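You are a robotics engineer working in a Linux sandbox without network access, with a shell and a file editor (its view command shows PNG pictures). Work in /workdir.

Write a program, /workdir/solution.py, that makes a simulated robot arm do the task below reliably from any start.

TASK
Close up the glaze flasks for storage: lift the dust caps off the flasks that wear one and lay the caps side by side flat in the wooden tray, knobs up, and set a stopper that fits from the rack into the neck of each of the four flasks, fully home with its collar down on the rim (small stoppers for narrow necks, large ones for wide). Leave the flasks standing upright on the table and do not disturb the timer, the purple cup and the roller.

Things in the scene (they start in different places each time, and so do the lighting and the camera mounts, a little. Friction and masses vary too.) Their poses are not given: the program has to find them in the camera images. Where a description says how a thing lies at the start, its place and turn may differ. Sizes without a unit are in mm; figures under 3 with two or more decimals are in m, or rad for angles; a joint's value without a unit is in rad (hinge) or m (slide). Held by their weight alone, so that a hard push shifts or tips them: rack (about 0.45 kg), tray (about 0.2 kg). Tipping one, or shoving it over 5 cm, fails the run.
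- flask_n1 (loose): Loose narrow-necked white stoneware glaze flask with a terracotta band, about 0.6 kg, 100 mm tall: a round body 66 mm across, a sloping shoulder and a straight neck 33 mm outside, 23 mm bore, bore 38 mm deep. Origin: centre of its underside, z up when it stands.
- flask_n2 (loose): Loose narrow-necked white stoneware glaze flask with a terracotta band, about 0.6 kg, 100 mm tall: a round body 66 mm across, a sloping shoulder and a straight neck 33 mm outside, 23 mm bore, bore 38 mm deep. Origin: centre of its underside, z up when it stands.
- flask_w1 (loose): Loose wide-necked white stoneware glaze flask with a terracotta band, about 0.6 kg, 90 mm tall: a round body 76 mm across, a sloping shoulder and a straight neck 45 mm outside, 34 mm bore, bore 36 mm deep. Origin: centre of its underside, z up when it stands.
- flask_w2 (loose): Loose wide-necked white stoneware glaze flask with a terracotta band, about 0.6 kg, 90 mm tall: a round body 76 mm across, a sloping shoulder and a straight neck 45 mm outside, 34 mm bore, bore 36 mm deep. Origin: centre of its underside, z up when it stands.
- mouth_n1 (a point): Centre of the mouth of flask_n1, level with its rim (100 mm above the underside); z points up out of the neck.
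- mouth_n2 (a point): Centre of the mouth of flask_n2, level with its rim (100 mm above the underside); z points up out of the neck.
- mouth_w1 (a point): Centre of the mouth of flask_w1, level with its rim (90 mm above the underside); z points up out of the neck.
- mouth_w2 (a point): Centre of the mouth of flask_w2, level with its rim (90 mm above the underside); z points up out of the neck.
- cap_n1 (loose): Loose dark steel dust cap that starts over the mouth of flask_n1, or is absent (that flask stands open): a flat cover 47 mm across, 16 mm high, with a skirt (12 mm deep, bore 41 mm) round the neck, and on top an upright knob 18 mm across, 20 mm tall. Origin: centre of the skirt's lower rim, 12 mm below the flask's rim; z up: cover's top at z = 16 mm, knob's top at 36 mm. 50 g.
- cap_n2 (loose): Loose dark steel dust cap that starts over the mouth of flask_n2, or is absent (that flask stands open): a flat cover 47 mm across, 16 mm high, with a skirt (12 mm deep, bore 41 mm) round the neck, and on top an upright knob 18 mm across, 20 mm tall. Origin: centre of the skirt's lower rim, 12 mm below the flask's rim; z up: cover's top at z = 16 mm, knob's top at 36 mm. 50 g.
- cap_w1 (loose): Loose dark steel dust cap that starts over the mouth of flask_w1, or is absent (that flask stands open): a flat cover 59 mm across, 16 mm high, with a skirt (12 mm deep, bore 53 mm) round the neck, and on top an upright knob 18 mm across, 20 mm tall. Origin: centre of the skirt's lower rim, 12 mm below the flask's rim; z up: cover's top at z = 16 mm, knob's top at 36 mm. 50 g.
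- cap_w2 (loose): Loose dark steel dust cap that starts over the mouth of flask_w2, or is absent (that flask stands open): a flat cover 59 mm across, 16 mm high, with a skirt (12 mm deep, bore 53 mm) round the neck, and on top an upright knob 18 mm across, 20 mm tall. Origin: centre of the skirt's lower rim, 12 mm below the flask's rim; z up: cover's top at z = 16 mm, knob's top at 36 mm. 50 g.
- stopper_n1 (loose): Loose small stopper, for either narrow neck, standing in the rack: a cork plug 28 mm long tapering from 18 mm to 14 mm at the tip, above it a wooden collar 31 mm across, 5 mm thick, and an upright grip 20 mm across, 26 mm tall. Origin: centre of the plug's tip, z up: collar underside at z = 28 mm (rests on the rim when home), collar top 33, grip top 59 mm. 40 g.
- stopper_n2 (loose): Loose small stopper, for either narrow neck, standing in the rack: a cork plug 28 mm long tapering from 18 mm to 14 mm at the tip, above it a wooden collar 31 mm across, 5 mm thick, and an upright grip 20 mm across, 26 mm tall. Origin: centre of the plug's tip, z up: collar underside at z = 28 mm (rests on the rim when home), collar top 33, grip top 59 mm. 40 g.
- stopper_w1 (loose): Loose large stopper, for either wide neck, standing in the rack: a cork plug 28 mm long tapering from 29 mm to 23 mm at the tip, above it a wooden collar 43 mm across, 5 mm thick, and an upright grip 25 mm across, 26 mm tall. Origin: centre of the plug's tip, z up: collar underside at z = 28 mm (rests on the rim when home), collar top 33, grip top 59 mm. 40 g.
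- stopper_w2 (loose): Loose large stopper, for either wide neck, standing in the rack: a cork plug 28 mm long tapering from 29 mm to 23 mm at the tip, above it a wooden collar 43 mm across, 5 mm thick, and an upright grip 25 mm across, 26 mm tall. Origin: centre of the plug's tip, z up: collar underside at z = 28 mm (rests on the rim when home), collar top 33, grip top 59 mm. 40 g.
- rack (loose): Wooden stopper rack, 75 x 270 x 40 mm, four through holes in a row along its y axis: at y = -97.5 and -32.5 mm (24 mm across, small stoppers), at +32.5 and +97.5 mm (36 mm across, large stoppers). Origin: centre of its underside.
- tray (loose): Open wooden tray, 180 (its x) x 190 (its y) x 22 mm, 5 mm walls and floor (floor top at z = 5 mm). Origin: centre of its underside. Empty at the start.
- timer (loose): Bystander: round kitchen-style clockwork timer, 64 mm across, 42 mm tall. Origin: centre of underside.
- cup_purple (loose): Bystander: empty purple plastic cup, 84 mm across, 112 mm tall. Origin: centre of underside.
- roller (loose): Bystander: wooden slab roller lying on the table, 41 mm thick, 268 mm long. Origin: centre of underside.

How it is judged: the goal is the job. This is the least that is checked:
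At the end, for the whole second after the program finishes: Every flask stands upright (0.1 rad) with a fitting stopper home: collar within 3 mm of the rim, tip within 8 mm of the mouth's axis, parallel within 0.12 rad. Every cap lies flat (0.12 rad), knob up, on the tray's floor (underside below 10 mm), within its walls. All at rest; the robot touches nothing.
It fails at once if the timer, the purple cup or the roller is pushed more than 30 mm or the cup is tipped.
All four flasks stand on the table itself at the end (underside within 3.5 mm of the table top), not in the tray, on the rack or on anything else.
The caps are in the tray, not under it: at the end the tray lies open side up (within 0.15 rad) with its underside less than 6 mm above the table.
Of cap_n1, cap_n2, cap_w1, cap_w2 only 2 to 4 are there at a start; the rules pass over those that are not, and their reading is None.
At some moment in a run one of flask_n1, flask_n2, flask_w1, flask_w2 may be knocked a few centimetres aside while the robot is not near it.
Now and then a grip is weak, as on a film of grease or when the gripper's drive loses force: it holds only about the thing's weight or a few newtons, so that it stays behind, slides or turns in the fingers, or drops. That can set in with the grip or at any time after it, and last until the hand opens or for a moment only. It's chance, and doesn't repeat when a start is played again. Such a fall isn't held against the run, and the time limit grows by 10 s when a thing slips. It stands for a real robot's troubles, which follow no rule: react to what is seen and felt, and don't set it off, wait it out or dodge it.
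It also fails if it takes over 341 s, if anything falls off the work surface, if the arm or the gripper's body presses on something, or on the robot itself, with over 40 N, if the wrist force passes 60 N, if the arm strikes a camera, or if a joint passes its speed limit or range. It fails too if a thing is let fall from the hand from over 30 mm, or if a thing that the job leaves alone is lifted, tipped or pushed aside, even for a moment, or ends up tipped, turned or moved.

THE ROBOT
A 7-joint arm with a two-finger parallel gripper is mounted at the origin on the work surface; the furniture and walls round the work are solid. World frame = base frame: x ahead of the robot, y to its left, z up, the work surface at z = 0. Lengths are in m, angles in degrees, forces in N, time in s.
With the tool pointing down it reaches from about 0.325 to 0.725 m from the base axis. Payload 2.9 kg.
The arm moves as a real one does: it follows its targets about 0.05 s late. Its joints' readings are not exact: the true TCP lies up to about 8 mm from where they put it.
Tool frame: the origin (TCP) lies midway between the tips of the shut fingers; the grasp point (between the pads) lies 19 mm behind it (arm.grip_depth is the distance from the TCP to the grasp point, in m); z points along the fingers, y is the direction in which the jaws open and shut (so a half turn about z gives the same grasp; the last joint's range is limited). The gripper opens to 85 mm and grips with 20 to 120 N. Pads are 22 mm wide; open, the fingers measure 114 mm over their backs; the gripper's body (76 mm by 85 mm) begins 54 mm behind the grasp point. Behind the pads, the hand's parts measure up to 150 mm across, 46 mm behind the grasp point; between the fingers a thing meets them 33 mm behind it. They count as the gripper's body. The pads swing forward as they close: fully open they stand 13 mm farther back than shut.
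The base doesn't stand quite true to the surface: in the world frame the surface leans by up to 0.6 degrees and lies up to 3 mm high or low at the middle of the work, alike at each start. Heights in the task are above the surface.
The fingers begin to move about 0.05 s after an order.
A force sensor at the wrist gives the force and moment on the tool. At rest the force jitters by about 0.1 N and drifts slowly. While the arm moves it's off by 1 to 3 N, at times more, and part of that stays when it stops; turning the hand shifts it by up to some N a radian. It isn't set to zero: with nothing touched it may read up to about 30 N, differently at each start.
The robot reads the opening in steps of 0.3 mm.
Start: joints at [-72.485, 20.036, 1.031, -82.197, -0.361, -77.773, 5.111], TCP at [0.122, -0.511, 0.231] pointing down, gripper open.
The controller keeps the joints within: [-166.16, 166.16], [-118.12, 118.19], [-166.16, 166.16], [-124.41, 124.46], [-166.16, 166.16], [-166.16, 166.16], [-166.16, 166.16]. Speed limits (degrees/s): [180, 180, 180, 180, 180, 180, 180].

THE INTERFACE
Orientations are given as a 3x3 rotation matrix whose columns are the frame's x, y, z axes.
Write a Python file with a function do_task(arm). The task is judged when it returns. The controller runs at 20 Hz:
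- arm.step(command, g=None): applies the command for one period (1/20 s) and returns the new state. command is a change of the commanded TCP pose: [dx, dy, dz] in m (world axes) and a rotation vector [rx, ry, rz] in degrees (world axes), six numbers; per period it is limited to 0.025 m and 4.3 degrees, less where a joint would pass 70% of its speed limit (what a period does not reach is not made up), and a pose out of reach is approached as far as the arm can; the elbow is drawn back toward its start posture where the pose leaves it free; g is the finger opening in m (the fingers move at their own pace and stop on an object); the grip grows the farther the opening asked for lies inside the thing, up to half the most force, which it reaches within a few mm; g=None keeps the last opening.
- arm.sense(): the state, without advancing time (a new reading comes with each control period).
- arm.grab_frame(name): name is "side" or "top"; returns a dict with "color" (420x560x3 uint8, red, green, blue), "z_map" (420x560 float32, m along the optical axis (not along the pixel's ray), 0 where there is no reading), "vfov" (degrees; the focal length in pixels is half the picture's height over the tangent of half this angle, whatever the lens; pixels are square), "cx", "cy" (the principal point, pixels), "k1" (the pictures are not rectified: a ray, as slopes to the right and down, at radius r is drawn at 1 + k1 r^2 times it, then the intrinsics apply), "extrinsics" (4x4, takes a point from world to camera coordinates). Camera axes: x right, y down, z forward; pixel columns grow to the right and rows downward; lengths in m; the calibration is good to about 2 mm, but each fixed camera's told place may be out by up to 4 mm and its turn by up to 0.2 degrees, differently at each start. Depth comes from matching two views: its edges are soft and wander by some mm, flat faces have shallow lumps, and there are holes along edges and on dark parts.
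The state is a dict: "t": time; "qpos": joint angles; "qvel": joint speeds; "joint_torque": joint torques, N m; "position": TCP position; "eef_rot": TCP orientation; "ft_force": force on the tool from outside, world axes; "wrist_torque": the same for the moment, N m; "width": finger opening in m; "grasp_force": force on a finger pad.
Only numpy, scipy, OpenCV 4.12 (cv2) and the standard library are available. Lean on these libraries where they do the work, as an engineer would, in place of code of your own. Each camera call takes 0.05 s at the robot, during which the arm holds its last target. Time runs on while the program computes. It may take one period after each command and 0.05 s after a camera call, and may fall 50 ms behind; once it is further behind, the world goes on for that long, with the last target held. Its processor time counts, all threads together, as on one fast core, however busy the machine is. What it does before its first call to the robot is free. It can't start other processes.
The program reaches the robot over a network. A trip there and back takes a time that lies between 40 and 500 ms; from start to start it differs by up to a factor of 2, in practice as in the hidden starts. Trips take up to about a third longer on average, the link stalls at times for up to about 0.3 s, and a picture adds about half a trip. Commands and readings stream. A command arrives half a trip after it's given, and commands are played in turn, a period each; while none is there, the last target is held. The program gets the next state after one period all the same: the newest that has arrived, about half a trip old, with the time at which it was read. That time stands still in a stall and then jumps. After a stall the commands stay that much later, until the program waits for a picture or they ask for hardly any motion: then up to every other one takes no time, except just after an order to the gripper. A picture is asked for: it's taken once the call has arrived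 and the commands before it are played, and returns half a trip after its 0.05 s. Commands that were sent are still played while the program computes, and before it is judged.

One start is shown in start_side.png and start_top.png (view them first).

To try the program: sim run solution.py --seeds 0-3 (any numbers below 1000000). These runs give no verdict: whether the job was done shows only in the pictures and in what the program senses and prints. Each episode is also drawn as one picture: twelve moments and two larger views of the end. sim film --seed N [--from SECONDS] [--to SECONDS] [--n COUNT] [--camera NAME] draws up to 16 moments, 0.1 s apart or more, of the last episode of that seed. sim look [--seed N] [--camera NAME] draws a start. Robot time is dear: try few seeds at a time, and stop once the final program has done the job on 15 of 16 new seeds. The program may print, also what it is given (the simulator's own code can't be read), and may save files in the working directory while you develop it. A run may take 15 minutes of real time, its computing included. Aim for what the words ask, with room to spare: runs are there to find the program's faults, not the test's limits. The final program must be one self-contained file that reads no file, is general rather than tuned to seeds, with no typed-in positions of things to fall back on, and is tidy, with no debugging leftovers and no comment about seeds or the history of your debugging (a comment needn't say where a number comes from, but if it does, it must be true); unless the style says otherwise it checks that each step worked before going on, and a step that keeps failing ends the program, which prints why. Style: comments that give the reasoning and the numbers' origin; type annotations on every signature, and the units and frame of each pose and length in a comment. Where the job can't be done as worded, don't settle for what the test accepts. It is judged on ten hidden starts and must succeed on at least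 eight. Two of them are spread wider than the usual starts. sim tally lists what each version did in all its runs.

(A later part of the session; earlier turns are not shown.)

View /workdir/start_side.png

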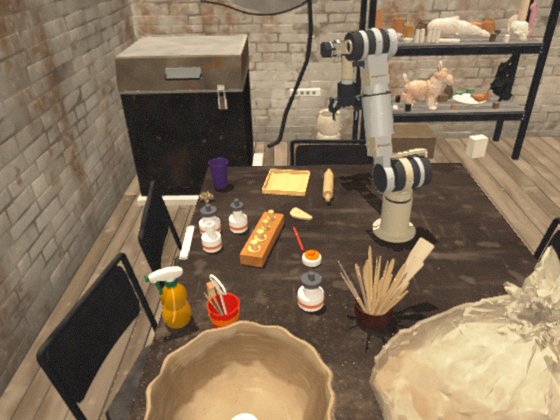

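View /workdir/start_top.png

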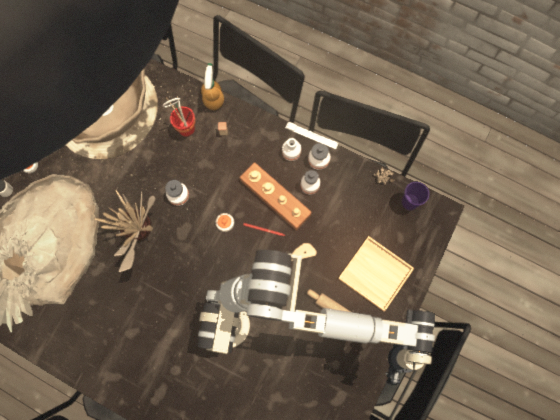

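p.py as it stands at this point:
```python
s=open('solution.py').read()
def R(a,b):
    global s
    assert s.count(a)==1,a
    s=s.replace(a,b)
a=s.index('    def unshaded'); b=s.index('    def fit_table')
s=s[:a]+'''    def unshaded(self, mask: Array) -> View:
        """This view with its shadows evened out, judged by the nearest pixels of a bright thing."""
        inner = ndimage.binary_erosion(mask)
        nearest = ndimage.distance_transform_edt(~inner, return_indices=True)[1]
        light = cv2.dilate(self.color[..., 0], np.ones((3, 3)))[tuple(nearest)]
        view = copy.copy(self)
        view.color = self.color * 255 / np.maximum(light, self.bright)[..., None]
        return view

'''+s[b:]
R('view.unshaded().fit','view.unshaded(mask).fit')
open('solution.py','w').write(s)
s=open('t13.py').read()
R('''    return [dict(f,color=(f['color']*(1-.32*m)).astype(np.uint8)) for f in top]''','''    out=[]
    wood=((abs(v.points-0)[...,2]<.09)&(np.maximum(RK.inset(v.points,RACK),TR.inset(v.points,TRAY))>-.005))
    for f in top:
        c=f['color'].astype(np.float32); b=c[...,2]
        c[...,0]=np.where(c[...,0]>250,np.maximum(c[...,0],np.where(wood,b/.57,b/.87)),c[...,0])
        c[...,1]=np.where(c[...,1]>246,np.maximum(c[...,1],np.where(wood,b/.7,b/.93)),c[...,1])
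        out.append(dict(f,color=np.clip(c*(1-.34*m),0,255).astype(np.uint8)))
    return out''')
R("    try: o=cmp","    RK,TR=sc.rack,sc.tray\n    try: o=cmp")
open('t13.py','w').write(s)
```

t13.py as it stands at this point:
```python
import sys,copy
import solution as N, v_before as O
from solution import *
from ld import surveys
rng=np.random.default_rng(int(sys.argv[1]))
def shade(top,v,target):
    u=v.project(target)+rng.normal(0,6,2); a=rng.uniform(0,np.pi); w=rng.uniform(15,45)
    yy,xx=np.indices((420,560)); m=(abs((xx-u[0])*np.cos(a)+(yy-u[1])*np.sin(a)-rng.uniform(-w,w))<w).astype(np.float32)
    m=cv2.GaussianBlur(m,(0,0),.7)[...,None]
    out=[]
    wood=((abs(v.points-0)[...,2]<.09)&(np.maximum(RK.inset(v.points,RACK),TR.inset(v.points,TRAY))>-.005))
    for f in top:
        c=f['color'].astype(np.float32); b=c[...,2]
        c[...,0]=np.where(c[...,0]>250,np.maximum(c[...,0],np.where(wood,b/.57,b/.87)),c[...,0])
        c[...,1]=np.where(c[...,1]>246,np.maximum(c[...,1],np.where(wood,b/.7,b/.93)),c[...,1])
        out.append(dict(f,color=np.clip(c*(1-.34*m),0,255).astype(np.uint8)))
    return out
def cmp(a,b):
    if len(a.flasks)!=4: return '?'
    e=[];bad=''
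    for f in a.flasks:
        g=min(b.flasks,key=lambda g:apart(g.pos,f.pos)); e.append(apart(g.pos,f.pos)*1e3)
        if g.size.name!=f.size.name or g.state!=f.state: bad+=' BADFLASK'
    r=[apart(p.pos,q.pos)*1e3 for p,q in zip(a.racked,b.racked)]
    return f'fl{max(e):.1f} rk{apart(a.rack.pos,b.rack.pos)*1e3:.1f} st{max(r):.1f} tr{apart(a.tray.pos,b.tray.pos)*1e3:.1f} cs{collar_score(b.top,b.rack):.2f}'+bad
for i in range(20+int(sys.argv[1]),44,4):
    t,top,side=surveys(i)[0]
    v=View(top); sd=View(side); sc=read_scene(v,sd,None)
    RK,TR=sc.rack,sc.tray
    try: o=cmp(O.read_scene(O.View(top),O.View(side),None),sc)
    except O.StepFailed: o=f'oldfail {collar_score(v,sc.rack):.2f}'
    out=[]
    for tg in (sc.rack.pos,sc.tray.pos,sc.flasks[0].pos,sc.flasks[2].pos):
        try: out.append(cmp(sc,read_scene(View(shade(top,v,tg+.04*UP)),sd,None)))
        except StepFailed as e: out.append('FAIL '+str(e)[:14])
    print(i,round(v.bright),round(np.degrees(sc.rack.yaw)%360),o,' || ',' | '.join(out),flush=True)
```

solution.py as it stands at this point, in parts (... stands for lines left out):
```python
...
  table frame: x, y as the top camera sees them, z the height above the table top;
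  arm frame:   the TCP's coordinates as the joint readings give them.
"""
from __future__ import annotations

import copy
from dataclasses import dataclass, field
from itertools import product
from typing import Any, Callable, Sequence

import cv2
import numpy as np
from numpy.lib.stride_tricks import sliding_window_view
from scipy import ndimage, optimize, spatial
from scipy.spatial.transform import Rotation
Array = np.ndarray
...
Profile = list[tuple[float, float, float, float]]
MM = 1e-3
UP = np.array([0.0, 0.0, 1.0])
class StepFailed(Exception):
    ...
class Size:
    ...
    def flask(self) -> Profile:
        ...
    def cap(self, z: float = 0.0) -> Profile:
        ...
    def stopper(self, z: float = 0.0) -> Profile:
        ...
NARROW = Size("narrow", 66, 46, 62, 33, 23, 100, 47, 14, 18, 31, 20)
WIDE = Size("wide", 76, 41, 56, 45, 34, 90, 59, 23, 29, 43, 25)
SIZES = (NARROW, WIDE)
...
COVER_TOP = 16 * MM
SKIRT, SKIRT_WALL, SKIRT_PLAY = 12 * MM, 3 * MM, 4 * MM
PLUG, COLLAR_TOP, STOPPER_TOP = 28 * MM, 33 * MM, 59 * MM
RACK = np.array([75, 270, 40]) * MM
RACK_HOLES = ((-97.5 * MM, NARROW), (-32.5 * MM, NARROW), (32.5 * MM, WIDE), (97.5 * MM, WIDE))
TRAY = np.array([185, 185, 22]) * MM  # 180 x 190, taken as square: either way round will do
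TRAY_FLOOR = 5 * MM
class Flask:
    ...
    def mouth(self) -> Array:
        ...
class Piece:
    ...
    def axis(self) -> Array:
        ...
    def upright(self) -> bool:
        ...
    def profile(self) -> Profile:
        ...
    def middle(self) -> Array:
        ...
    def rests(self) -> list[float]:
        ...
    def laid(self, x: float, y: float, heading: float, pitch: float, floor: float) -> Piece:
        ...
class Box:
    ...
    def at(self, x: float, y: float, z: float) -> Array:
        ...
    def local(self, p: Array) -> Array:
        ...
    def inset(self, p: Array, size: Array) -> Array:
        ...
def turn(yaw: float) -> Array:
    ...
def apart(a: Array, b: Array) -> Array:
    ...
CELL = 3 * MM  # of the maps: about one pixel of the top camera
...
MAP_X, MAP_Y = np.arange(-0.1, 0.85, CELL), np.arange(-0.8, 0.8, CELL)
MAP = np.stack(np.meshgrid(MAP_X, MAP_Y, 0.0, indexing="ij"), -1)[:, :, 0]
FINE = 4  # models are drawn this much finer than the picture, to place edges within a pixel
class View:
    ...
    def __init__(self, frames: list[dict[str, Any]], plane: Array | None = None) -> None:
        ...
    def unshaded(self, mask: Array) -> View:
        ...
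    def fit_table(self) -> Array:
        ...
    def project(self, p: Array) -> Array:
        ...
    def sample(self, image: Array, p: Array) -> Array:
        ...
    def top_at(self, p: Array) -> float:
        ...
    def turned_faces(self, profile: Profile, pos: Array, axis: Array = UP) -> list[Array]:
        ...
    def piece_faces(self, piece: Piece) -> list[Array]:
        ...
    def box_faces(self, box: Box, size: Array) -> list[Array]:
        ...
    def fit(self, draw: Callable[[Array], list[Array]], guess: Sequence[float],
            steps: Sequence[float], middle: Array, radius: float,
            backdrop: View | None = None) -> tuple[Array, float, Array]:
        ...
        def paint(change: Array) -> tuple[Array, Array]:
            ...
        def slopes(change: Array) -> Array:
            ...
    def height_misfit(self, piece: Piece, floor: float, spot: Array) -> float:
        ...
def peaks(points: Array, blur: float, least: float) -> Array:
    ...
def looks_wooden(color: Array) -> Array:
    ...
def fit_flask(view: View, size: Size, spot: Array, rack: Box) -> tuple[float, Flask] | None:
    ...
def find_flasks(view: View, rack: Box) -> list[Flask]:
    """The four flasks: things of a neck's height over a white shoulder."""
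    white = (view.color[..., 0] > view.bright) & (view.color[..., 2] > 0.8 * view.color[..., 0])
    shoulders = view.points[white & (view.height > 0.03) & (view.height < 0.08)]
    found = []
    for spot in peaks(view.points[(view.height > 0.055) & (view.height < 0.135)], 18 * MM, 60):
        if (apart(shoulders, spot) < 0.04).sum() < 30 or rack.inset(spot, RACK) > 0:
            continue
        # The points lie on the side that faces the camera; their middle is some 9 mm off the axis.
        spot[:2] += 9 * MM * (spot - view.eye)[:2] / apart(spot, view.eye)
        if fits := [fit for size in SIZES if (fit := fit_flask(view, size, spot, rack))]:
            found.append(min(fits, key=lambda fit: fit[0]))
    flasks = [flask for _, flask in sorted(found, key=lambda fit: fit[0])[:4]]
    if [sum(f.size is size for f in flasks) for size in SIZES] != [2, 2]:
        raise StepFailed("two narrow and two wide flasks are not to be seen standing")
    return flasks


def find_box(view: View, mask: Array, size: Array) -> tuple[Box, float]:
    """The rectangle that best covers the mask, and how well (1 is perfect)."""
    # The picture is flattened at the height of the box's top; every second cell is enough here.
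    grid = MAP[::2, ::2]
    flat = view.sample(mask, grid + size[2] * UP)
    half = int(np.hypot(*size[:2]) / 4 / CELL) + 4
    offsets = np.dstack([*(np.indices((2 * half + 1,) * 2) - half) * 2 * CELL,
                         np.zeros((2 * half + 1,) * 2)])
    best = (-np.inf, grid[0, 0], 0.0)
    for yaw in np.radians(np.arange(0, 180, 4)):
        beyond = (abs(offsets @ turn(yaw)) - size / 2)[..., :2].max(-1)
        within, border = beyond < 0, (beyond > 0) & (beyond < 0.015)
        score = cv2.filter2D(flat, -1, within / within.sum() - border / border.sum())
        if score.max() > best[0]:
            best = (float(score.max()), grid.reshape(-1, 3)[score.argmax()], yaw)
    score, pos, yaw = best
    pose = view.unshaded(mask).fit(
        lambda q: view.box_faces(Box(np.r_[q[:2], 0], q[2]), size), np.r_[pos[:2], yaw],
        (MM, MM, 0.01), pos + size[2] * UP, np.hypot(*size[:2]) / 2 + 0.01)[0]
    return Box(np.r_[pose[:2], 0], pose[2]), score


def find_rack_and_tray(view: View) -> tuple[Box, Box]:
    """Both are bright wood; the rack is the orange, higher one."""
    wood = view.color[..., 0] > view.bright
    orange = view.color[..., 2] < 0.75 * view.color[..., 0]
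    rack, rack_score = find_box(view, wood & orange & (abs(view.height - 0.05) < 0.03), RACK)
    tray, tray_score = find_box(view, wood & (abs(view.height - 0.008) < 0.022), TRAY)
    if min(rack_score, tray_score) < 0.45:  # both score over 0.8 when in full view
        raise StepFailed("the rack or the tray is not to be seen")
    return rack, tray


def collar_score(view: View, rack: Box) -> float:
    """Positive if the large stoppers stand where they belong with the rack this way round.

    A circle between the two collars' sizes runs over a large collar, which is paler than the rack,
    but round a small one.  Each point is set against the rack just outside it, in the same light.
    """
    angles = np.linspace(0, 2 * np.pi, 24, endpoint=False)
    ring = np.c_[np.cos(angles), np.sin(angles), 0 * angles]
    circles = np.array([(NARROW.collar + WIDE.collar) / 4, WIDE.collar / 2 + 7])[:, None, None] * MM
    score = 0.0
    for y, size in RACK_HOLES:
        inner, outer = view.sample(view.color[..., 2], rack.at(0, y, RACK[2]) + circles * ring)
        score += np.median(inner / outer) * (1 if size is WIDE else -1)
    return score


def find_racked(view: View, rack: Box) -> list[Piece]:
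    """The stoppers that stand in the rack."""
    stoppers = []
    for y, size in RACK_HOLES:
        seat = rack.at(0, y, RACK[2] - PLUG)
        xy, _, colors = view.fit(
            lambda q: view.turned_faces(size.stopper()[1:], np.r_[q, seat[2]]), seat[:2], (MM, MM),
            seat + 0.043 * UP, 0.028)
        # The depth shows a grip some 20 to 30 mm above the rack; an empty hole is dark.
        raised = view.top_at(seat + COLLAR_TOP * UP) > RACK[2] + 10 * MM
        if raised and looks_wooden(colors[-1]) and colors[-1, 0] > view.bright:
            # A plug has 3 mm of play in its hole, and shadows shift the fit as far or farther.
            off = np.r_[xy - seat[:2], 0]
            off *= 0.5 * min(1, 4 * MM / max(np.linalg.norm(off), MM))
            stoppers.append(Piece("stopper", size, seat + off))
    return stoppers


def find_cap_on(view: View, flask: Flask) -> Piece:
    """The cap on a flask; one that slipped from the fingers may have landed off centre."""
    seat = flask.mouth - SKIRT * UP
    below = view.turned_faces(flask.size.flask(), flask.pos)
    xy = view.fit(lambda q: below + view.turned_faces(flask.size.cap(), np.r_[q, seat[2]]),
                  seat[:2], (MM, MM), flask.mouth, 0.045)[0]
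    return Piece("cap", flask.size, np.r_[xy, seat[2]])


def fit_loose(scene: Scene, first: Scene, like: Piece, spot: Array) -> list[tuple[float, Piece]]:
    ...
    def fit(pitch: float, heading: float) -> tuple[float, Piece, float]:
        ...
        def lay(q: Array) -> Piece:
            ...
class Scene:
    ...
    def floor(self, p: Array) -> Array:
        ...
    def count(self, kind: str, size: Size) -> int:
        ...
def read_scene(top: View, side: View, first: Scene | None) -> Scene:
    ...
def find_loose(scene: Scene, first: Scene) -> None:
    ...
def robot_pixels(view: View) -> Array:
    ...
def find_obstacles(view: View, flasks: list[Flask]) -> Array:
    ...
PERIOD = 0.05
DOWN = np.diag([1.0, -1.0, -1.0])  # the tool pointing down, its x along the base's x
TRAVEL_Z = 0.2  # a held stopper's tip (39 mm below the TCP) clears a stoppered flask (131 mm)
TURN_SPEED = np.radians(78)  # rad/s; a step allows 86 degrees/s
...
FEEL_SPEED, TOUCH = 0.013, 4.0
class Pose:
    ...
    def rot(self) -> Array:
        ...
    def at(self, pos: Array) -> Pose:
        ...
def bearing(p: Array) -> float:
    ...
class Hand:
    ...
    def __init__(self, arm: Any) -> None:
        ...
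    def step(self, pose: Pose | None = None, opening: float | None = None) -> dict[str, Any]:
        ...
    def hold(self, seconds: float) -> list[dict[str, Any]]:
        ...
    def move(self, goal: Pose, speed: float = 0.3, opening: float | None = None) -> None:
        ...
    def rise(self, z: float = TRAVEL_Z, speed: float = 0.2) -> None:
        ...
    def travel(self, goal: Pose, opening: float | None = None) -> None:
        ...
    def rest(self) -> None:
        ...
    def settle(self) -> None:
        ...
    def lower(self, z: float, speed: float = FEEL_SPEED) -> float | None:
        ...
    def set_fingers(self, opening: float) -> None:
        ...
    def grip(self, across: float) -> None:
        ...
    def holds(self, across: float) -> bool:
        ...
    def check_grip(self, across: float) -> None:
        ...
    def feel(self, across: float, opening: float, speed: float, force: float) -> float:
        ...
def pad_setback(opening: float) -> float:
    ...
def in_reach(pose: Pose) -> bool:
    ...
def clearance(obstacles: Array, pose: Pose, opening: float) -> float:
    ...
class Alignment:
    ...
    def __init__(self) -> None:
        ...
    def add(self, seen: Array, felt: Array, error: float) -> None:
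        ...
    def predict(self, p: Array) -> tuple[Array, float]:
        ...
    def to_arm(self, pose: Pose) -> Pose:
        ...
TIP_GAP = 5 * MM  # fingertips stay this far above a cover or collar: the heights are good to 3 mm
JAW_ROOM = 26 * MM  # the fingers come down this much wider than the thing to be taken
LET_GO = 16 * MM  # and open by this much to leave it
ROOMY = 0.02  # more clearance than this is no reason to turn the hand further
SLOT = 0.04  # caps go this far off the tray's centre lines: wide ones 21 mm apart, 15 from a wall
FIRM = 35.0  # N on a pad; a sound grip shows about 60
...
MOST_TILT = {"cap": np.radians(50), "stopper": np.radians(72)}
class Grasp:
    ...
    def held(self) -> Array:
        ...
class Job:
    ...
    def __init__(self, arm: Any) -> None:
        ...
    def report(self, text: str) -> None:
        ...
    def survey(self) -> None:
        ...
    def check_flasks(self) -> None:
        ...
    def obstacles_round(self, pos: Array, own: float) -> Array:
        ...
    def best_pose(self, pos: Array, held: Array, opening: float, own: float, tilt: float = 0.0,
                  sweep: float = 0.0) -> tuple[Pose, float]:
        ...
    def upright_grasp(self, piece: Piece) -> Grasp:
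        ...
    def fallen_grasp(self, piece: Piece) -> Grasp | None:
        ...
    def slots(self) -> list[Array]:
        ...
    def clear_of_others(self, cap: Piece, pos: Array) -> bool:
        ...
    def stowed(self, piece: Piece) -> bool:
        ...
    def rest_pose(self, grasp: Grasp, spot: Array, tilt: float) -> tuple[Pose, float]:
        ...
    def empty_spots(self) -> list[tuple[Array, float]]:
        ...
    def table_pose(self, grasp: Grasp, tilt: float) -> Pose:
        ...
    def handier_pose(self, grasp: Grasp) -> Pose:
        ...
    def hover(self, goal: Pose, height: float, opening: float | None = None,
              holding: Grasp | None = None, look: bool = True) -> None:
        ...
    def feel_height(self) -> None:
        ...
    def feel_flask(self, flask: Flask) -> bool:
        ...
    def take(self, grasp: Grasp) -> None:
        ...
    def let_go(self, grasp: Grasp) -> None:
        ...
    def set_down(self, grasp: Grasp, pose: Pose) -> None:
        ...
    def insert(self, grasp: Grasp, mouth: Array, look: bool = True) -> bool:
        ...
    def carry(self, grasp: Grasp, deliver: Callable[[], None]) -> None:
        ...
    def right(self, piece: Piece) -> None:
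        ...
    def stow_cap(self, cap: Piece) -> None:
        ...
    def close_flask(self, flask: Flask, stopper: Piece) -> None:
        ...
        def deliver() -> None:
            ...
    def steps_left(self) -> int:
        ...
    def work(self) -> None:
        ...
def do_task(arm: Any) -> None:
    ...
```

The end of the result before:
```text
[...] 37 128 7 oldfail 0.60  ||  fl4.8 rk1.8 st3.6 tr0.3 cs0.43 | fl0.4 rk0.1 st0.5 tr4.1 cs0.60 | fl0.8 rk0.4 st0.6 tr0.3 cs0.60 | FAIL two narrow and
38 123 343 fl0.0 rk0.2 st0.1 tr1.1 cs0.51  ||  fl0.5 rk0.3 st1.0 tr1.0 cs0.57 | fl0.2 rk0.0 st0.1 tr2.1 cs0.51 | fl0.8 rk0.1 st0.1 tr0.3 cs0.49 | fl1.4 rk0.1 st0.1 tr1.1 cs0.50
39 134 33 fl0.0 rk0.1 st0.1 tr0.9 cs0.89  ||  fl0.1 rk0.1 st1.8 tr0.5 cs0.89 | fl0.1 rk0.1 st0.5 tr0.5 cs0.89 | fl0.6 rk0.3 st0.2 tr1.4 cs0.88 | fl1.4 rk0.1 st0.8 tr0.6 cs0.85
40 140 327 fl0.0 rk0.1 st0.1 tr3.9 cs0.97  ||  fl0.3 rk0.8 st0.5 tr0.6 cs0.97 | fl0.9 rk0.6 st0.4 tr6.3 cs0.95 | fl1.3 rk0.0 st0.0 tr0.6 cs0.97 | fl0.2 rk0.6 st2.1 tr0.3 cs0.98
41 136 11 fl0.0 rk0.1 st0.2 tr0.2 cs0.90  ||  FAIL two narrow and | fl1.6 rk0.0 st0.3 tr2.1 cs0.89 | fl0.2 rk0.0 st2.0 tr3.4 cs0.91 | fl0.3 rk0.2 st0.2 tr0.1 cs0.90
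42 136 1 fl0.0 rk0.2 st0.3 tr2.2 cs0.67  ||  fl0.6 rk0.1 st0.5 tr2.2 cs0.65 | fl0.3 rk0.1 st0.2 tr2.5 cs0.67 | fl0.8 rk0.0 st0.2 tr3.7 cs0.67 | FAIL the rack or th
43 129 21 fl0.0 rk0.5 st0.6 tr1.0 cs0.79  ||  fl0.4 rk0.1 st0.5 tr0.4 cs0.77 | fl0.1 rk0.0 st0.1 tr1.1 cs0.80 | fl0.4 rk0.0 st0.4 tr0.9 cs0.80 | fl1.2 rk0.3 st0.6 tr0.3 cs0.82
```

```bash
cd /workdir && cat > t14.py <<'E'
import re
src=open('t13.py').read().split('for i in range(20')[0]
import sys; sys.argv=['',0]; exec(src)
import solution
want={(30,0),(34,2),(41,0),(42,3),(36,3),(23,2)}
ims=[]
for k in range(4):
    rng=np.random.default_rng(k)
    for i in range(20+k,44,4):
        if not any(w[0]==i for w in want):
            for _ in range(4): rng.normal(0,6,2);rng.uniform();rng.uniform();rng.uniform()
            continue
        t,top,side=surveys(i)[0]
        v=View(top); sd=View(side); sc=read_scene(v,sd,None); RK,TR=sc.rack,sc.tray
        for n,tg in enumerate((sc.rack.pos,sc.tray.pos,sc.flasks[0].pos,sc.flasks[2].pos)):
            fr=shade(top,v,tg+.04*UP)
            if (i,n) not in want: continue
            w=View(fr); print('==',i,n,w.bright,[ (f.size.name,f.state,f.pos[:2].round(3)) for f in sc.flasks])
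            wood=w.color[...,0]>w.bright; orange=w.color[...,2]<.75*w.color[...,0]
            print(find_box(w,wood&orange&(abs(w.height-.05)<.03),RACK)[1],find_box(w,wood&(abs(w.height-.008)<.022),TRAY)[1])
            of=solution.fit_flask
            def ff(*a):
                r=of(*a); print('  ',a[1].name,a[2][:2].round(3),r and (round(r[0]),r[1].state,r[1].pos[:2].round(3))); return r
            solution.fit_flask=ff
            try: find_flasks(w,sc.rack)
            except StepFailed: pass
            solution.fit_flask=of
            ims.append(cv2.resize(w.color[60:360,130:480,::-1].astype(np.uint8),None,fx=1.6,fy=1.6))
cv2.imwrite('x.png',np.vstack([np.hstack(ims[:3]),np.hstack(ims[3:])]))
E
OMP_NUM_THREADS=1 python3 t14.py
```

View /workdir/x.png

```text
== 36 3 137.00000381469727 [('narrow', 'capped', array([ 0.614, -0.239])), ('wide', 'capped', array([0.553, 0.248])), ('narrow', 'capped', array([0.621, 0.148])), ('wide', 'open', array([0.356, 0.284]))]
0.7991114854812622 0.4659484028816223
   narrow [0.338 0.808] None
   wide [0.338 0.808] None
   narrow [0.361 0.29 ] (462, 'open', array([0.359, 0.291]))
   wide [0.361 0.29 ] (379, 'open', array([0.355, 0.285]))
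   narrow [0.555 0.25 ] (202, 'capped', array([0.555, 0.25 ]))
   wide [0.555 0.25 ] (71, 'capped', array([0.553, 0.248]))
   narrow [ 0.614 -0.239] (100, 'capped', array([ 0.614, -0.239]))
   wide [ 0.614 -0.239] (267, 'capped', array([ 0.616, -0.239]))
   narrow [0.625 0.149] (129, 'capped', array([0.621, 0.147]))
   wide [0.625 0.149] (226, 'capped', array([0.625, 0.149]))
== 41 0 128.00000381469727 [('narrow', 'capped', array([ 0.52 , -0.204])), ('wide', 'capped', array([ 0.585, -0.031])), ('wide', 'open', array([0.574, 0.088])), ('narrow', 'capped', array([0.387, 0.204]))]
0.8528973460197449 0.6423591375350952
   narrow [0.387 0.205] (417, 'capped', array([0.385, 0.207]))
   wide [0.387 0.205] (399, 'capped', array([0.382, 0.208]))
   narrow [ 0.524 -0.2  ] (120, 'capped', array([ 0.52 , -0.204]))
   wide [ 0.524 -0.2  ] (268, 'capped', array([ 0.524, -0.204]))
   narrow [0.58  0.089] (339, 'open', array([0.58, 0.09]))
   wide [0.58  0.089] (220, 'open', array([0.574, 0.087]))
   narrow [ 0.584 -0.03 ] (234, 'capped', array([ 0.582, -0.029]))
   wide [ 0.584 -0.03 ] (127, 'capped', array([ 0.585, -0.031]))
== 30 0 113.00000381469727 [('narrow', 'capped', array([ 0.566, -0.096])), ('narrow', 'capped', array([0.525, 0.154])), ('wide', 'open', array([0.402, 0.398])), ('wide', 'open', array([0.626, 0.248]))]
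0.829531729221344 0.7686588168144226
   narrow [0.406 0.404] (433, 'open', array([0.405, 0.406]))
   wide [0.406 0.404] (434, 'open', array([0.404, 0.404]))
   narrow [0.526 0.153] (168, 'capped', array([0.526, 0.153]))
   wide [0.526 0.153] (263, 'capped', array([0.527, 0.152]))
   narrow [ 0.566 -0.096] (168, 'capped', array([ 0.566, -0.096]))
   wide [ 0.566 -0.096] (258, 'capped', array([ 0.568, -0.095]))
   narrow [0.633 0.252] (449, 'open', array([0.631, 0.251]))
   wide [0.633 0.252] (269, 'open', array([0.626, 0.248]))
== 34 2 134.00000381469727 [('narrow', 'open', array([ 0.645, -0.07 ])), ('wide', 'open', array([0.542, 0.169])), ('narrow', 'capped', array([ 0.551, -0.187])), ('wide', 'capped', array([0.494, 0.384]))]
0.8279611468315125 0.7968279719352722
   narrow [0.005 0.538] None
   wide [0.005 0.538] None
   narrow [0.347 0.807] None
   wide [0.347 0.807] (368, 'stoppered', array([0.343, 0.817]))
   narrow [0.497 0.383] (324, 'capped', array([0.492, 0.381]))
   wide [0.497 0.383] (172, 'capped', array([0.494, 0.384]))
   narrow [ 0.551 -0.188] (85, 'capped', array([ 0.55 , -0.187]))
   wide [ 0.551 -0.188] (191, 'capped', array([ 0.554, -0.186]))
   narrow [0.552 0.174] (403, 'open', array([0.549, 0.175]))
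   wide [0.552 0.174] (405, 'open', array([0.55 , 0.176]))
   narrow [ 0.65  -0.069] (60, 'open', array([ 0.645, -0.071]))
   wide [ 0.65  -0.069] (256, 'open', array([ 0.648, -0.07 ]))
== 42 3 123.99999618530273 [('narrow', 'capped', array([ 0.641, -0.162])), ('wide', 'capped', array([0.548, 0.209])), ('wide', 'open', array([0.457, 0.296])), ('narrow', 'open', array([ 0.661, -0.038]))]
0.8726028203964233 0.4480375349521637
   narrow [0.461 0.301] (273, 'open', array([0.463, 0.302]))
   wide [0.461 0.301] (86, 'open', array([0.457, 0.296]))
   narrow [0.546 0.207] (172, 'capped', array([0.547, 0.209]))
   wide [0.546 0.207] (89, 'capped', array([0.548, 0.209]))
   narrow [ 0.638 -0.16 ] (134, 'capped', array([ 0.641, -0.162]))
   wide [ 0.638 -0.16 ] (282, 'capped', array([ 0.639, -0.16 ]))
   narrow [ 0.668 -0.036] (314, 'open', array([ 0.661, -0.038]))
   wide [ 0.668 -0.036] (552, 'open', array([ 0.664, -0.037]))
== 23 2 135.50000381469727 [('narrow', 'capped', array([ 0.619, -0.001])), ('wide', 'capped', array([ 0.675, -0.12 ])), ('narrow', 'open', array([0.608, 0.096])), ('wide', 'open', array([0.413, 0.364]))]
0.9043229222297668 0.7742488980293274
   narrow [0.338 0.807] None
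   wide [0.338 0.807] (468, 'stoppered', array([0.339, 0.809]))
   narrow [0.415 0.374] (401, 'open', array([0.419, 0.372]))
   wide [0.415 0.374] (381, 'open', array([0.418, 0.37 ]))
   narrow [0.613 0.095] (211, 'open', array([0.608, 0.097]))
   wide [0.613 0.095] (320, 'open', array([0.611, 0.098]))
   narrow [0.617 0.001] (66, 'capped', array([ 0.618, -0.001]))
   wide [0.617 0.001] (189, 'capped', array([0.621, 0.   ]))
   narrow [ 0.677 -0.121] (219, 'capped', array([ 0.675, -0.119]))
   wide [ 0.677 -0.121] (75, 'capped', array([ 0.674, -0.12 ]))
```

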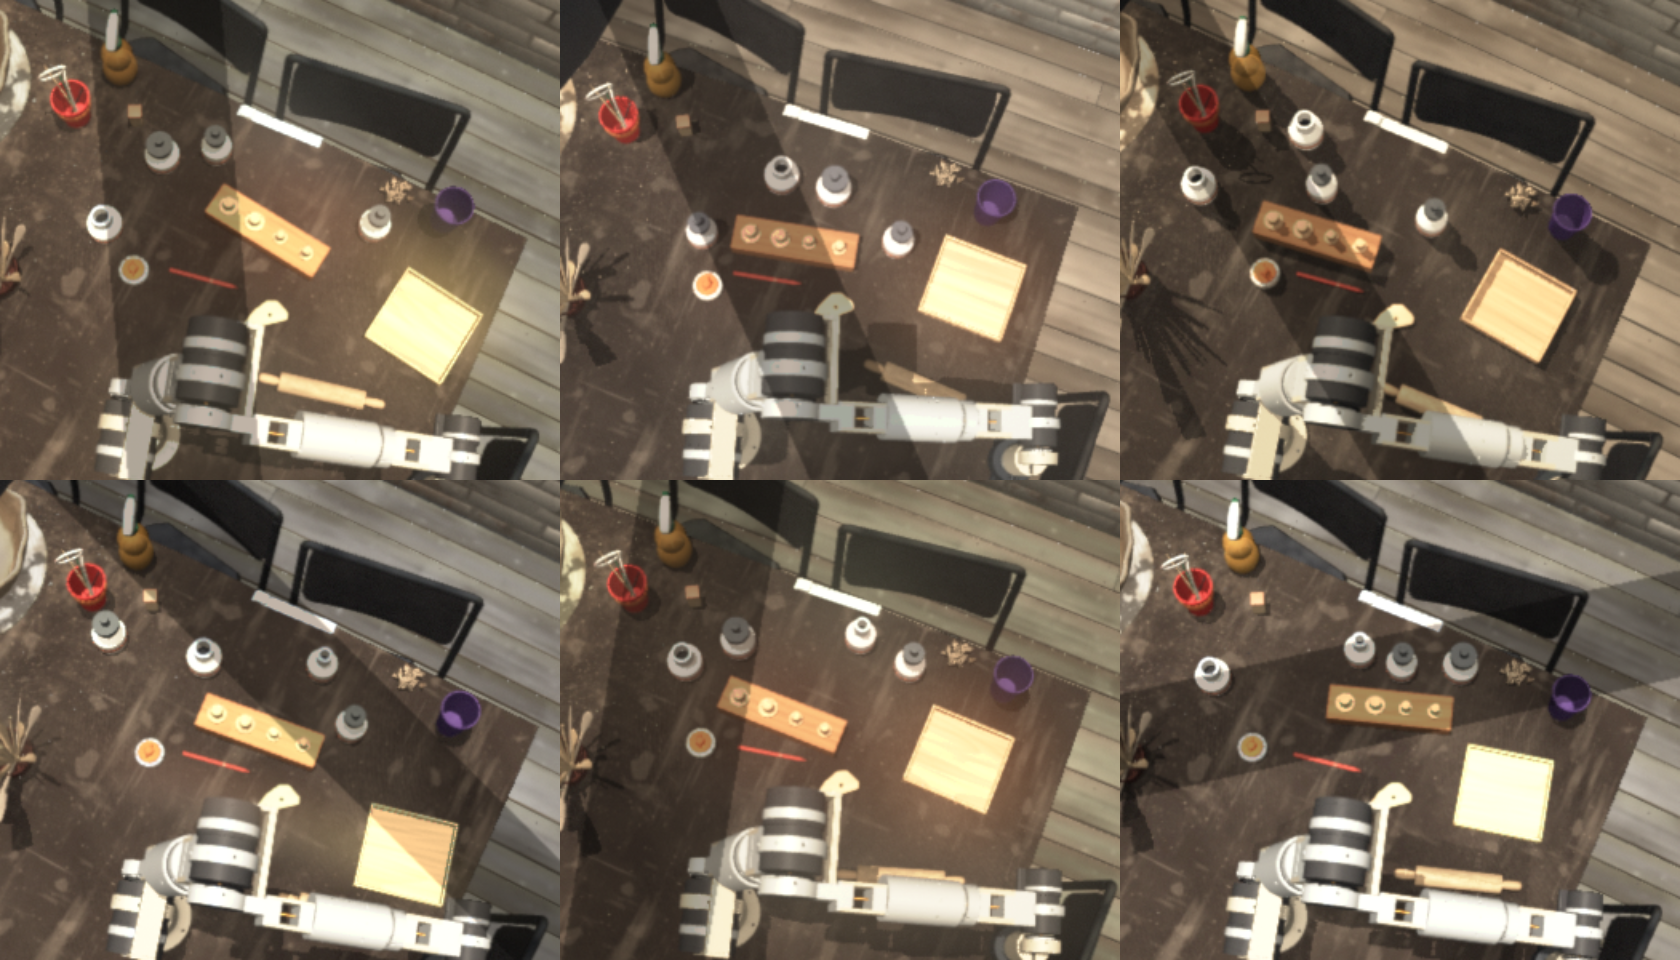

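```bash
cd /workdir && cat > p.py <<'E'
s=open('solution.py').read()
def R(a,b):
    global s
    assert s.count(a)==1,a
    s=s.replace(a,b)
a=s.index('    found = []\n    for spot in peaks'); b=s.index('def collar_score')
s=s[:a]+'''    found = []
    for spot in peaks(view.points[(view.height > 0.055) & (view.height < 0.135)], 18 * MM, 60):
        if ((apart(shoulders, spot) < 0.04).sum() < 30 or rack.inset(spot, RACK) > 0
                or np.hypot(*spot[:2]) > 0.82):  # out of reach, even with the elbow straight
            continue
        # The points lie on the side that faces the camera; their middle is some 9 mm off the axis.
        spot[:2] += 9 * MM * (spot - view.eye)[:2] / apart(spot, view.eye)
        found.append([fit_flask(view, size, spot, rack) for size in SIZES])
    # Taking two of each size settles a flask whose size a shadow's edge leaves in doubt.
    choices = [[a[0], b[0], c[1], d[1]] for a, b, c, d in permutations(found, 4)]
    choices = [choice for choice in choices if all(choice)]
    if not choices:
        raise StepFailed("two narrow and two wide flasks are not to be seen standing")
    return [flask for _, flask in min(choices, key=lambda fits: sum(fit[0] for fit in fits))]


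def find_box(view: View, mask: Array, size: Array) -> Box:
    """The rectangle within the mask that is brightest against its surroundings."""
    # The picture is flattened at the height of the box's top; every second cell is enough here.
    grid = MAP[::2, ::2]
    flat = view.sample(np.maximum(mask * view.color[..., 0], 0.7 * view.bright),
                       grid + size[2] * UP)
    half = int(np.hypot(*size[:2]) / 4 / CELL) + 4
    offsets = np.dstack([*(np.indices((2 * half + 1,) * 2) - half) * 2 * CELL,
                         np.zeros((2 * half + 1,) * 2)])
    best = (-np.inf, grid[0, 0], 0.0)
    for yaw in np.radians(np.arange(0, 180, 4)):
        beyond = (abs(offsets @ turn(yaw)) - size / 2)[..., :2].max(-1)
        within, border = beyond < 0, (beyond > 0) & (beyond < 0.015)
        score = cv2.filter2D(flat, -1, within / within.sum() - border / border.sum())
        if score.max() > best[0]:
            best = (float(score.max()), grid.reshape(-1, 3)[score.argmax()], yaw)
    contrast, pos, yaw = best
    if contrast < 45:  # grey levels; over 90 in the light
        raise StepFailed("the rack or the tray is not to be seen")
    wood = mask & (view.color[..., 0] > view.bright) & (Box(pos, yaw).inset(view.points, size) > 0)
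    pose = view.unshaded(wood).fit(
        lambda q: view.box_faces(Box(np.r_[q[:2], 0], q[2]), size), np.r_[pos[:2], yaw],
        (MM, MM, 0.01), pos + size[2] * UP, np.hypot(*size[:2]) / 2 + 0.01)[0]
    CON.append(round(contrast))
    return Box(np.r_[pose[:2], 0], pose[2])


def find_rack_and_tray(view: View) -> tuple[Box, Box]:
    """Both are bright wood; the rack is the orange, higher one."""
    orange = view.color[..., 2] < 0.75 * view.color[..., 0]
    return (find_box(view, orange & (abs(view.height - 0.05) < 0.03), RACK),
            find_box(view, abs(view.height - 0.008) < 0.022, TRAY))

CON=[]
'''+s[b:]
R('import product','import permutations, product')
open('solution.py','w').write(s)
s=open('t13.py').read()
R("' | '.join(out),flush","' | '.join(out),N.CON[:2],min(N.CON),N.CON.clear() or '',flush")
open('t13.py','w').write(s)
E
python3 p.py
for k in 0 1 2 3; do OMP_NUM_THREADS=1 python3 t13.py $k > o$k.txt 2>&1 & done; wait; cat o[0-3].txt | sort
```

```text
20 140 350 fl0.0 rk0.0 st0.6 tr0.4 cs0.73  ||  fl0.5 rk0.2 st1.6 tr0.9 cs0.75 | FAIL four stoppers  | fl1.2 rk0.4 st0.6 tr0.9 cs0.72 | FAIL four stoppers  [118, 112] 85 
21 140 356 fl0.0 rk0.3 st0.4 tr0.0 cs0.63  ||  fl1.4 rk0.7 st2.6 tr0.0 cs0.59 | fl0.1 rk0.3 st0.8 tr5.8 cs0.58 | fl0.8 rk0.1 st0.2 tr0.0 cs0.63 | fl0.7 rk0.1 st0.3 tr0.0 cs0.63 [116, 124] 82 
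22 160 5 fl0.0 rk0.1 st0.1 tr2.1 cs0.60  ||  fl0.2 rk0.3 st2.3 tr0.4 cs0.58 | fl0.0 rk0.1 st0.3 tr3.0 cs0.60 | fl0.3 rk0.6 st0.4 tr0.5 cs0.62 | fl0.7 rk0.1 st0.1 tr1.9 cs0.60 [113, 96] 73 
23 140 20 fl0.0 rk0.0 st0.2 tr0.1 cs1.07  ||  fl1.5 rk0.1 st0.2 tr0.7 cs1.09 | fl0.3 rk0.0 st0.3 tr6.5 cs0.96 | fl0.5 rk0.2 st1.7 tr0.6 cs1.08 | fl0.3 rk0.2 st0.8 tr1.4 cs1.11 [116, 123] 82 
24 131 22 fl0.0 rk0.1 st0.1 tr1.1 cs0.74  ||  fl0.6 rk0.3 st0.4 tr1.3 cs0.74 | fl0.3 rk0.1 st0.1 tr0.9 cs0.73 | fl1.6 rk0.1 st0.3 tr2.4 cs0.70 | fl1.4 rk0.1 st0.2 tr3.8 cs0.74 [127, 126] 79 
25 137 28 fl0.0 rk0.0 st0.1 tr0.2 cs0.74  ||  fl0.1 rk0.2 st0.5 tr0.9 cs0.69 | fl0.1 rk0.0 st0.2 tr1.4 cs0.73 | fl0.7 rk0.4 st0.5 tr0.8 cs0.74 | fl1.1 rk0.7 st0.6 tr4.0 cs0.74 [123, 127] 82 
26 125 338 fl0.0 rk0.1 st0.2 tr0.1 cs0.98  ||  fl1.5 rk0.5 st0.6 tr0.7 cs0.95 | fl2.6 rk0.1 st1.7 tr3.2 cs0.89 | fl0.5 rk0.4 st1.5 tr0.8 cs0.92 | fl1.3 rk0.4 st1.3 tr1.0 cs0.99 [126, 131] 72 
27 124 356 fl0.0 rk0.1 st0.1 tr0.2 cs0.86  ||  fl1.5 rk0.1 st0.2 tr0.4 cs0.92 | fl0.1 rk0.8 st2.2 tr0.7 cs0.85 | fl0.1 rk0.0 st0.0 tr0.1 cs0.86 | fl0.2 rk0.2 st0.2 tr0.5 cs0.86 [135, 139] 88 
28 119 23 fl0.0 rk0.0 st0.1 tr0.0 cs0.86  ||  fl0.4 rk0.4 st0.5 tr0.6 cs0.86 | fl0.6 rk0.3 st0.3 tr1.0 cs0.93 | fl1.3 rk0.1 st2.1 tr3.0 cs0.85 | fl1.8 rk0.1 st1.9 tr0.1 cs0.86 [138, 139] 78 
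29 134 20 fl0.0 rk0.1 st0.1 tr0.3 cs1.05  ||  fl1.3 rk0.7 st0.7 tr4.5 cs1.06 | fl1.3 rk0.2 st0.6 tr4.2 cs1.07 | fl0.2 rk0.1 st1.2 tr0.3 cs1.05 | fl1.2 rk0.1 st0.1 tr0.3 cs1.09 [120, 128] 76 
30 116 9 fl0.0 rk0.2 st0.4 tr0.7 cs0.78  ||  fl6.2 rk0.4 st0.4 tr0.1 cs0.74 | fl0.1 rk0.0 st0.3 tr0.6 cs0.78 | fl1.4 rk0.2 st2.5 tr0.4 cs0.73 | fl1.6 rk0.1 st0.5 tr0.3 cs0.79 [127, 133] 78 
31 122 345 fl0.0 rk1.8 st1.0 tr0.3 cs0.58  ||  fl0.6 rk0.6 st0.8 tr2.5 cs0.65 | fl3.6 rk0.6 st1.7 tr1.1 cs0.63 | fl0.4 rk0.2 st1.0 tr0.2 cs0.59 | fl0.3 rk0.3 st0.1 tr0.2 cs0.58 [121, 137] 66 
32 123 39 fl0.0 rk0.1 st0.3 tr0.3 cs0.70  ||  fl1.1 rk0.2 st0.1 tr0.8 cs0.68 | fl0.2 rk0.0 st0.2 tr3.1 cs0.69 | fl1.4 rk0.1 st0.1 tr0.6 cs0.69 | fl0.4 rk0.1 st1.9 tr0.2 cs0.71 [134, 134] 74 
33 144 2 fl0.0 rk0.0 st0.0 tr0.7 cs0.69  ||  fl0.3 rk0.9 st0.6 tr3.0 cs0.63 | fl0.1 rk1.5 st0.8 tr1.9 cs0.74 | fl0.2 rk0.5 st0.5 tr0.7 cs0.70 | fl1.3 rk0.1 st1.3 tr1.1 cs0.73 [120, 113] 75 
34 139 7 fl0.0 rk0.0 st0.1 tr0.2 cs0.46  ||  fl0.6 rk0.2 st2.7 tr0.4 cs0.49 | fl0.1 rk0.0 st0.1 tr0.3 cs0.46 | fl0.9 rk0.1 st2.1 tr1.2 cs0.52 | fl0.1 rk0.0 st0.1 tr0.4 cs0.46 [126, 122] 98 
35 140 8 fl0.0 rk0.3 st0.2 tr0.2 cs1.02  ||  fl0.2 rk0.5 st0.4 tr0.7 cs1.00 | fl1.9 rk0.0 st0.1 tr4.5 cs1.02 | fl1.0 rk0.5 st0.3 tr0.7 cs1.03 | fl0.9 rk0.0 st0.1 tr0.4 cs1.02 [116, 125] 77 
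36 148 354 fl0.0 rk0.2 st0.3 tr2.6 cs0.63  ||  fl0.2 rk0.0 st0.3 tr4.3 cs0.64 | fl0.4 rk0.0 st0.1 tr4.0 cs0.63 | fl1.5 rk0.0 st0.1 tr1.0 cs0.63 | fl0.4 rk0.0 st0.1 tr0.6 cs0.63 [115, 100] 69 
37 128 7 oldfail 0.61  ||  fl4.2 rk1.8 st3.6 tr0.1 cs0.40 | fl0.4 rk0.1 st0.2 tr0.8 cs0.60 | fl0.8 rk0.3 st0.4 tr0.2 cs0.60 | fl5.1 rk0.3 st0.3 tr0.2 cs0.61 [103, 130] 76 
38 123 343 fl0.0 rk0.1 st0.1 tr1.3 cs0.51  ||  fl0.5 rk0.3 st0.4 tr1.2 cs0.57 | fl0.2 rk0.0 st0.0 tr1.6 cs0.51 | fl1.5 rk0.4 st0.2 tr0.7 cs0.48 | fl1.3 rk0.1 st2.2 tr0.7 cs0.49 [144, 136] 112 
39 134 33 fl0.0 rk0.0 st0.1 tr0.5 cs0.90  ||  fl0.1 rk0.0 st1.6 tr0.5 cs0.90 | fl0.1 rk0.2 st0.7 tr0.3 cs0.89 | fl0.7 rk0.1 st0.3 tr0.2 cs0.89 | fl0.3 rk0.8 st0.5 tr0.5 cs0.87 [117, 127] 74 
40 140 327 fl0.0 rk0.0 st0.1 tr4.4 cs0.98  ||  fl0.3 rk0.7 st0.4 tr1.0 cs0.97 | fl1.0 rk0.5 st0.3 tr6.9 cs0.95 | fl1.3 rk0.0 st0.0 tr5.0 cs0.98 | fl0.2 rk0.7 st2.0 tr0.6 cs0.97 [119, 126] 74 
41 136 11 fl0.0 rk0.2 st0.2 tr0.0 cs0.89  ||  fl3.4 rk0.2 st0.5 tr0.2 cs0.87 | fl1.3 rk0.1 st0.4 tr1.7 cs0.89 | fl0.3 rk0.1 st3.1 tr0.3 cs0.92 | fl0.3 rk0.3 st3.5 tr0.3 cs0.93 [118, 115] 84 
42 136 1 fl0.0 rk0.1 st0.3 tr0.7 cs0.66  ||  fl0.6 rk0.2 st0.4 tr1.5 cs0.66 | fl0.3 rk0.0 st0.1 tr4.4 cs0.66 | fl0.8 rk0.5 st0.5 tr4.4 cs0.66 | fl0.3 rk0.2 st0.5 tr0.4 cs0.67 [135, 106] 74 
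43 129 21 fl0.0 rk0.3 st0.3 tr0.2 cs0.80  ||  FAIL four stoppers  | fl0.1 rk0.1 st0.3 tr5.4 cs0.80 | fl0.4 rk0.0 st0.3 tr0.2 cs0.80 | fl2.2 rk0.2 st0.4 tr0.6 cs0.81 [122, 129] 67
```

```bash
cd /workdir && cat > p.py <<'E'
s=open('solution.py').read()
def R(a,b):
    global s
    assert s.count(a)==1,a
    s=s.replace(a,b)
a=s.index('def find_racked'); b=s.index('def find_cap_on')
s=s[:a]+'''def find_racked(view: View, rack: Box) -> list[Piece]:
    """The stoppers that stand in the rack."""
    stoppers = []
    for y, size in RACK_HOLES:
        seat = rack.at(0, y, RACK[2] - PLUG)
        color = view.sample(view.color, seat + np.array([[STOPPER_TOP * UP]]))[0, 0]
        # The depth shows a grip some 20 to 30 mm above the rack.
        if view.top_at(seat + COLLAR_TOP * UP) > RACK[2] + 10 * MM and looks_wooden(color):
            xy = view.fit(lambda q: view.turned_faces(size.stopper()[1:], np.r_[q, seat[2]]),
                          seat[:2], (MM, MM), seat + 0.043 * UP, 0.028)[0]
            # A plug has 3 mm of play in its hole; shadows shift the fit as far, or farther.
            off = np.r_[xy - seat[:2], 0]
            off *= 0.5 * 4 * MM / max(np.linalg.norm(off), 4 * MM)
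            stoppers.append(Piece("stopper", size, seat + off))
    return stoppers


'''+s[b:]
R("    CON.append(round(contrast))\n","")
R("\nCON=[]\n","\n")
R("grey levels; over 90 in the light","grey levels; about 120 in the light, 70 in a shadow")
open('solution.py','w').write(s)
s=open('t13.py').read()
R("N.CON[:2],min(N.CON),N.CON.clear() or '',","")
open('t13.py','w').write(s)
E
python3 p.py
for k in 0 1 2 3; do OMP_NUM_THREADS=1 python3 t13.py $k > o$k.txt 2>&1 & done; wait; cat o[0-3].txt | grep -c .;  cat o[0-3].txt | grep -E "FAIL|BAD|Error"; cat t7.py; grep -n "KNOB\|CAP_TOP" solution.py
```

```text
24
20 140 350 fl0.0 rk0.0 st0.6 tr0.4 cs0.73  ||  fl0.5 rk0.2 st1.6 tr0.9 cs0.75 | FAIL four stoppers  | fl1.2 rk0.4 st0.6 tr0.9 cs0.72 | FAIL four stoppers 
43 129 21 fl0.0 rk0.3 st0.3 tr0.2 cs0.80  ||  FAIL four stoppers  | fl0.1 rk0.1 st0.3 tr5.4 cs0.80 | fl0.4 rk0.0 st0.3 tr0.2 cs0.80 | fl2.2 rk0.2 st0.4 tr0.6 cs0.81
from ld import *; import solution,sys,time
from solution import *; np.set_printoptions(precision=3,suppress=True,linewidth=200); cv2.setNumThreads(1)
class A:
    def sense(s): return dict(position=np.array([.12,-.51,.2]),eef_rot=Pose(0,-1.33).rot)
for r,k in ((11,1),(10,1),(10,-1),(2,-1),(3,-1),(4,-1),(1,-1),(0,-1)):
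    S=surveys(r); first=read_scene(View(S[0][1]),View(S[0][2]),None); t=time.process_time()
    sc=read_scene(View(S[k][1],first.top.plane),View(S[k][2],first.side.plane),first); print('==',r,time.process_time()-t)
    j=Job(A()); j.scene=sc; j.first=first
    j.carry=lambda g,d: (print('      grasp',round(g.across*1e3),g.pose.pos,np.degrees([g.pose.yaw,g.pose.tilt,g.upright_tilt]).round()),d())
    j.set_down=lambda g,p: print('      down',p.pos,np.degrees([p.yaw,p.tilt]).round())
    for p in sc.loose:
        print('  ',p.kind,p.size.name,p.middle,np.degrees([p.heading,p.pitch]).round(),j.stowed(p))
        if p.upright: continue
        try: j.right(p)
        except StepFailed as e: print('     ',e)
```

```bash
cd /workdir && cat > t14.py <<'E'
src=open('t13.py').read().split('for i in range(20')[0]
import sys; sys.argv=['',0]; exec(src)
for i in (20,43):
    t,top,side=surveys(i)[0]
    v=View(top); sd=View(side); sc=read_scene(v,sd,None); RK,TR=sc.rack,sc.tray
    for n in range(8):
        w=View(shade(top,v,sc.rack.pos))
        print(i,[ (w.sample(w.color,sc.rack.at(0,y,.071)[None,None])[0,0].round().astype(int).tolist(),round(w.top_at(sc.rack.at(0,y,.045))*1e3)) for y,_ in RACK_HOLES])
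E
OMP_NUM_THREADS=1 python3 t14.py; OMP_NUM_THREADS=1 python3 t7.py
```

```text
20 [([255, 232, 163], 63), ([247, 201, 141], 65), ([255, 255, 220], 70), ([255, 255, 222], 63)]
20 [([255, 255, 212], 63), ([255, 255, 214], 65), ([255, 255, 221], 70), ([255, 255, 222], 63)]
20 [([255, 255, 212], 63), ([255, 255, 213], 65), ([255, 208, 145], 70), ([255, 209, 146], 63)]
20 [([245, 200, 140], 63), ([247, 201, 141], 65), ([255, 208, 145], 70), ([255, 209, 146], 63)]
20 [([245, 200, 140], 63), ([247, 201, 141], 65), ([255, 208, 145], 70), ([255, 209, 146], 63)]
20 [([246, 201, 141], 63), ([247, 201, 141], 65), ([255, 208, 145], 70), ([255, 209, 146], 63)]
20 [([245, 200, 140], 63), ([247, 201, 141], 65), ([255, 208, 145], 70), ([255, 209, 146], 63)]
20 [([245, 200, 140], 63), ([247, 201, 141], 65), ([255, 208, 145], 70), ([255, 209, 146], 63)]
43 [([227, 184, 129], 62), ([223, 181, 127], 64), ([228, 185, 129], 66), ([225, 183, 128], 66)]
43 [([255, 255, 196], 62), ([255, 254, 194], 64), ([255, 255, 197], 66), ([255, 255, 187], 66)]
43 [([255, 255, 195], 62), ([223, 181, 127], 64), ([228, 186, 130], 66), ([255, 255, 195], 66)]
43 [([227, 184, 129], 62), ([223, 181, 127], 64), ([253, 233, 163], 66), ([255, 255, 195], 66)]
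43 [([255, 255, 196], 62), ([223, 181, 127], 64), ([228, 185, 129], 66), ([225, 183, 128], 66)]
43 [([227, 184, 129], 62), ([223, 181, 127], 64), ([228, 186, 129], 66), ([255, 255, 195], 66)]
43 [([227, 184, 129], 62), ([223, 181, 127], 64), ([228, 185, 129], 66), ([225, 183, 128], 66)]
43 [([227, 184, 129], 62), ([223, 181, 127], 64), ([228, 185, 129], 66), ([225, 183, 128], 66)]
== 11 3.0851078329999995
   stopper narrow [0.369 0.278 0.016] [309. -12.] False
Traceback (most recent call last):
  File "/workdir/t7.py", line 14, in <module>
    try: j.right(p)
         ~~~~~~~^^^
  File "/workdir/solution.py", line 1237, in right
    self.report(f"picking up a fallen {piece.kind}")
    ~~~~~~~~~~~^^^^^^^^^^^^^^^^^^^^^^^^^^^^^^^^^^^^^
  File "/workdir/solution.py", line 915, in report
    print(f"{self.hand.state['t']:5.1f} s  {text}")
             ~~~~~~~~~~~~~~~^^^^^
KeyError: 't'
```

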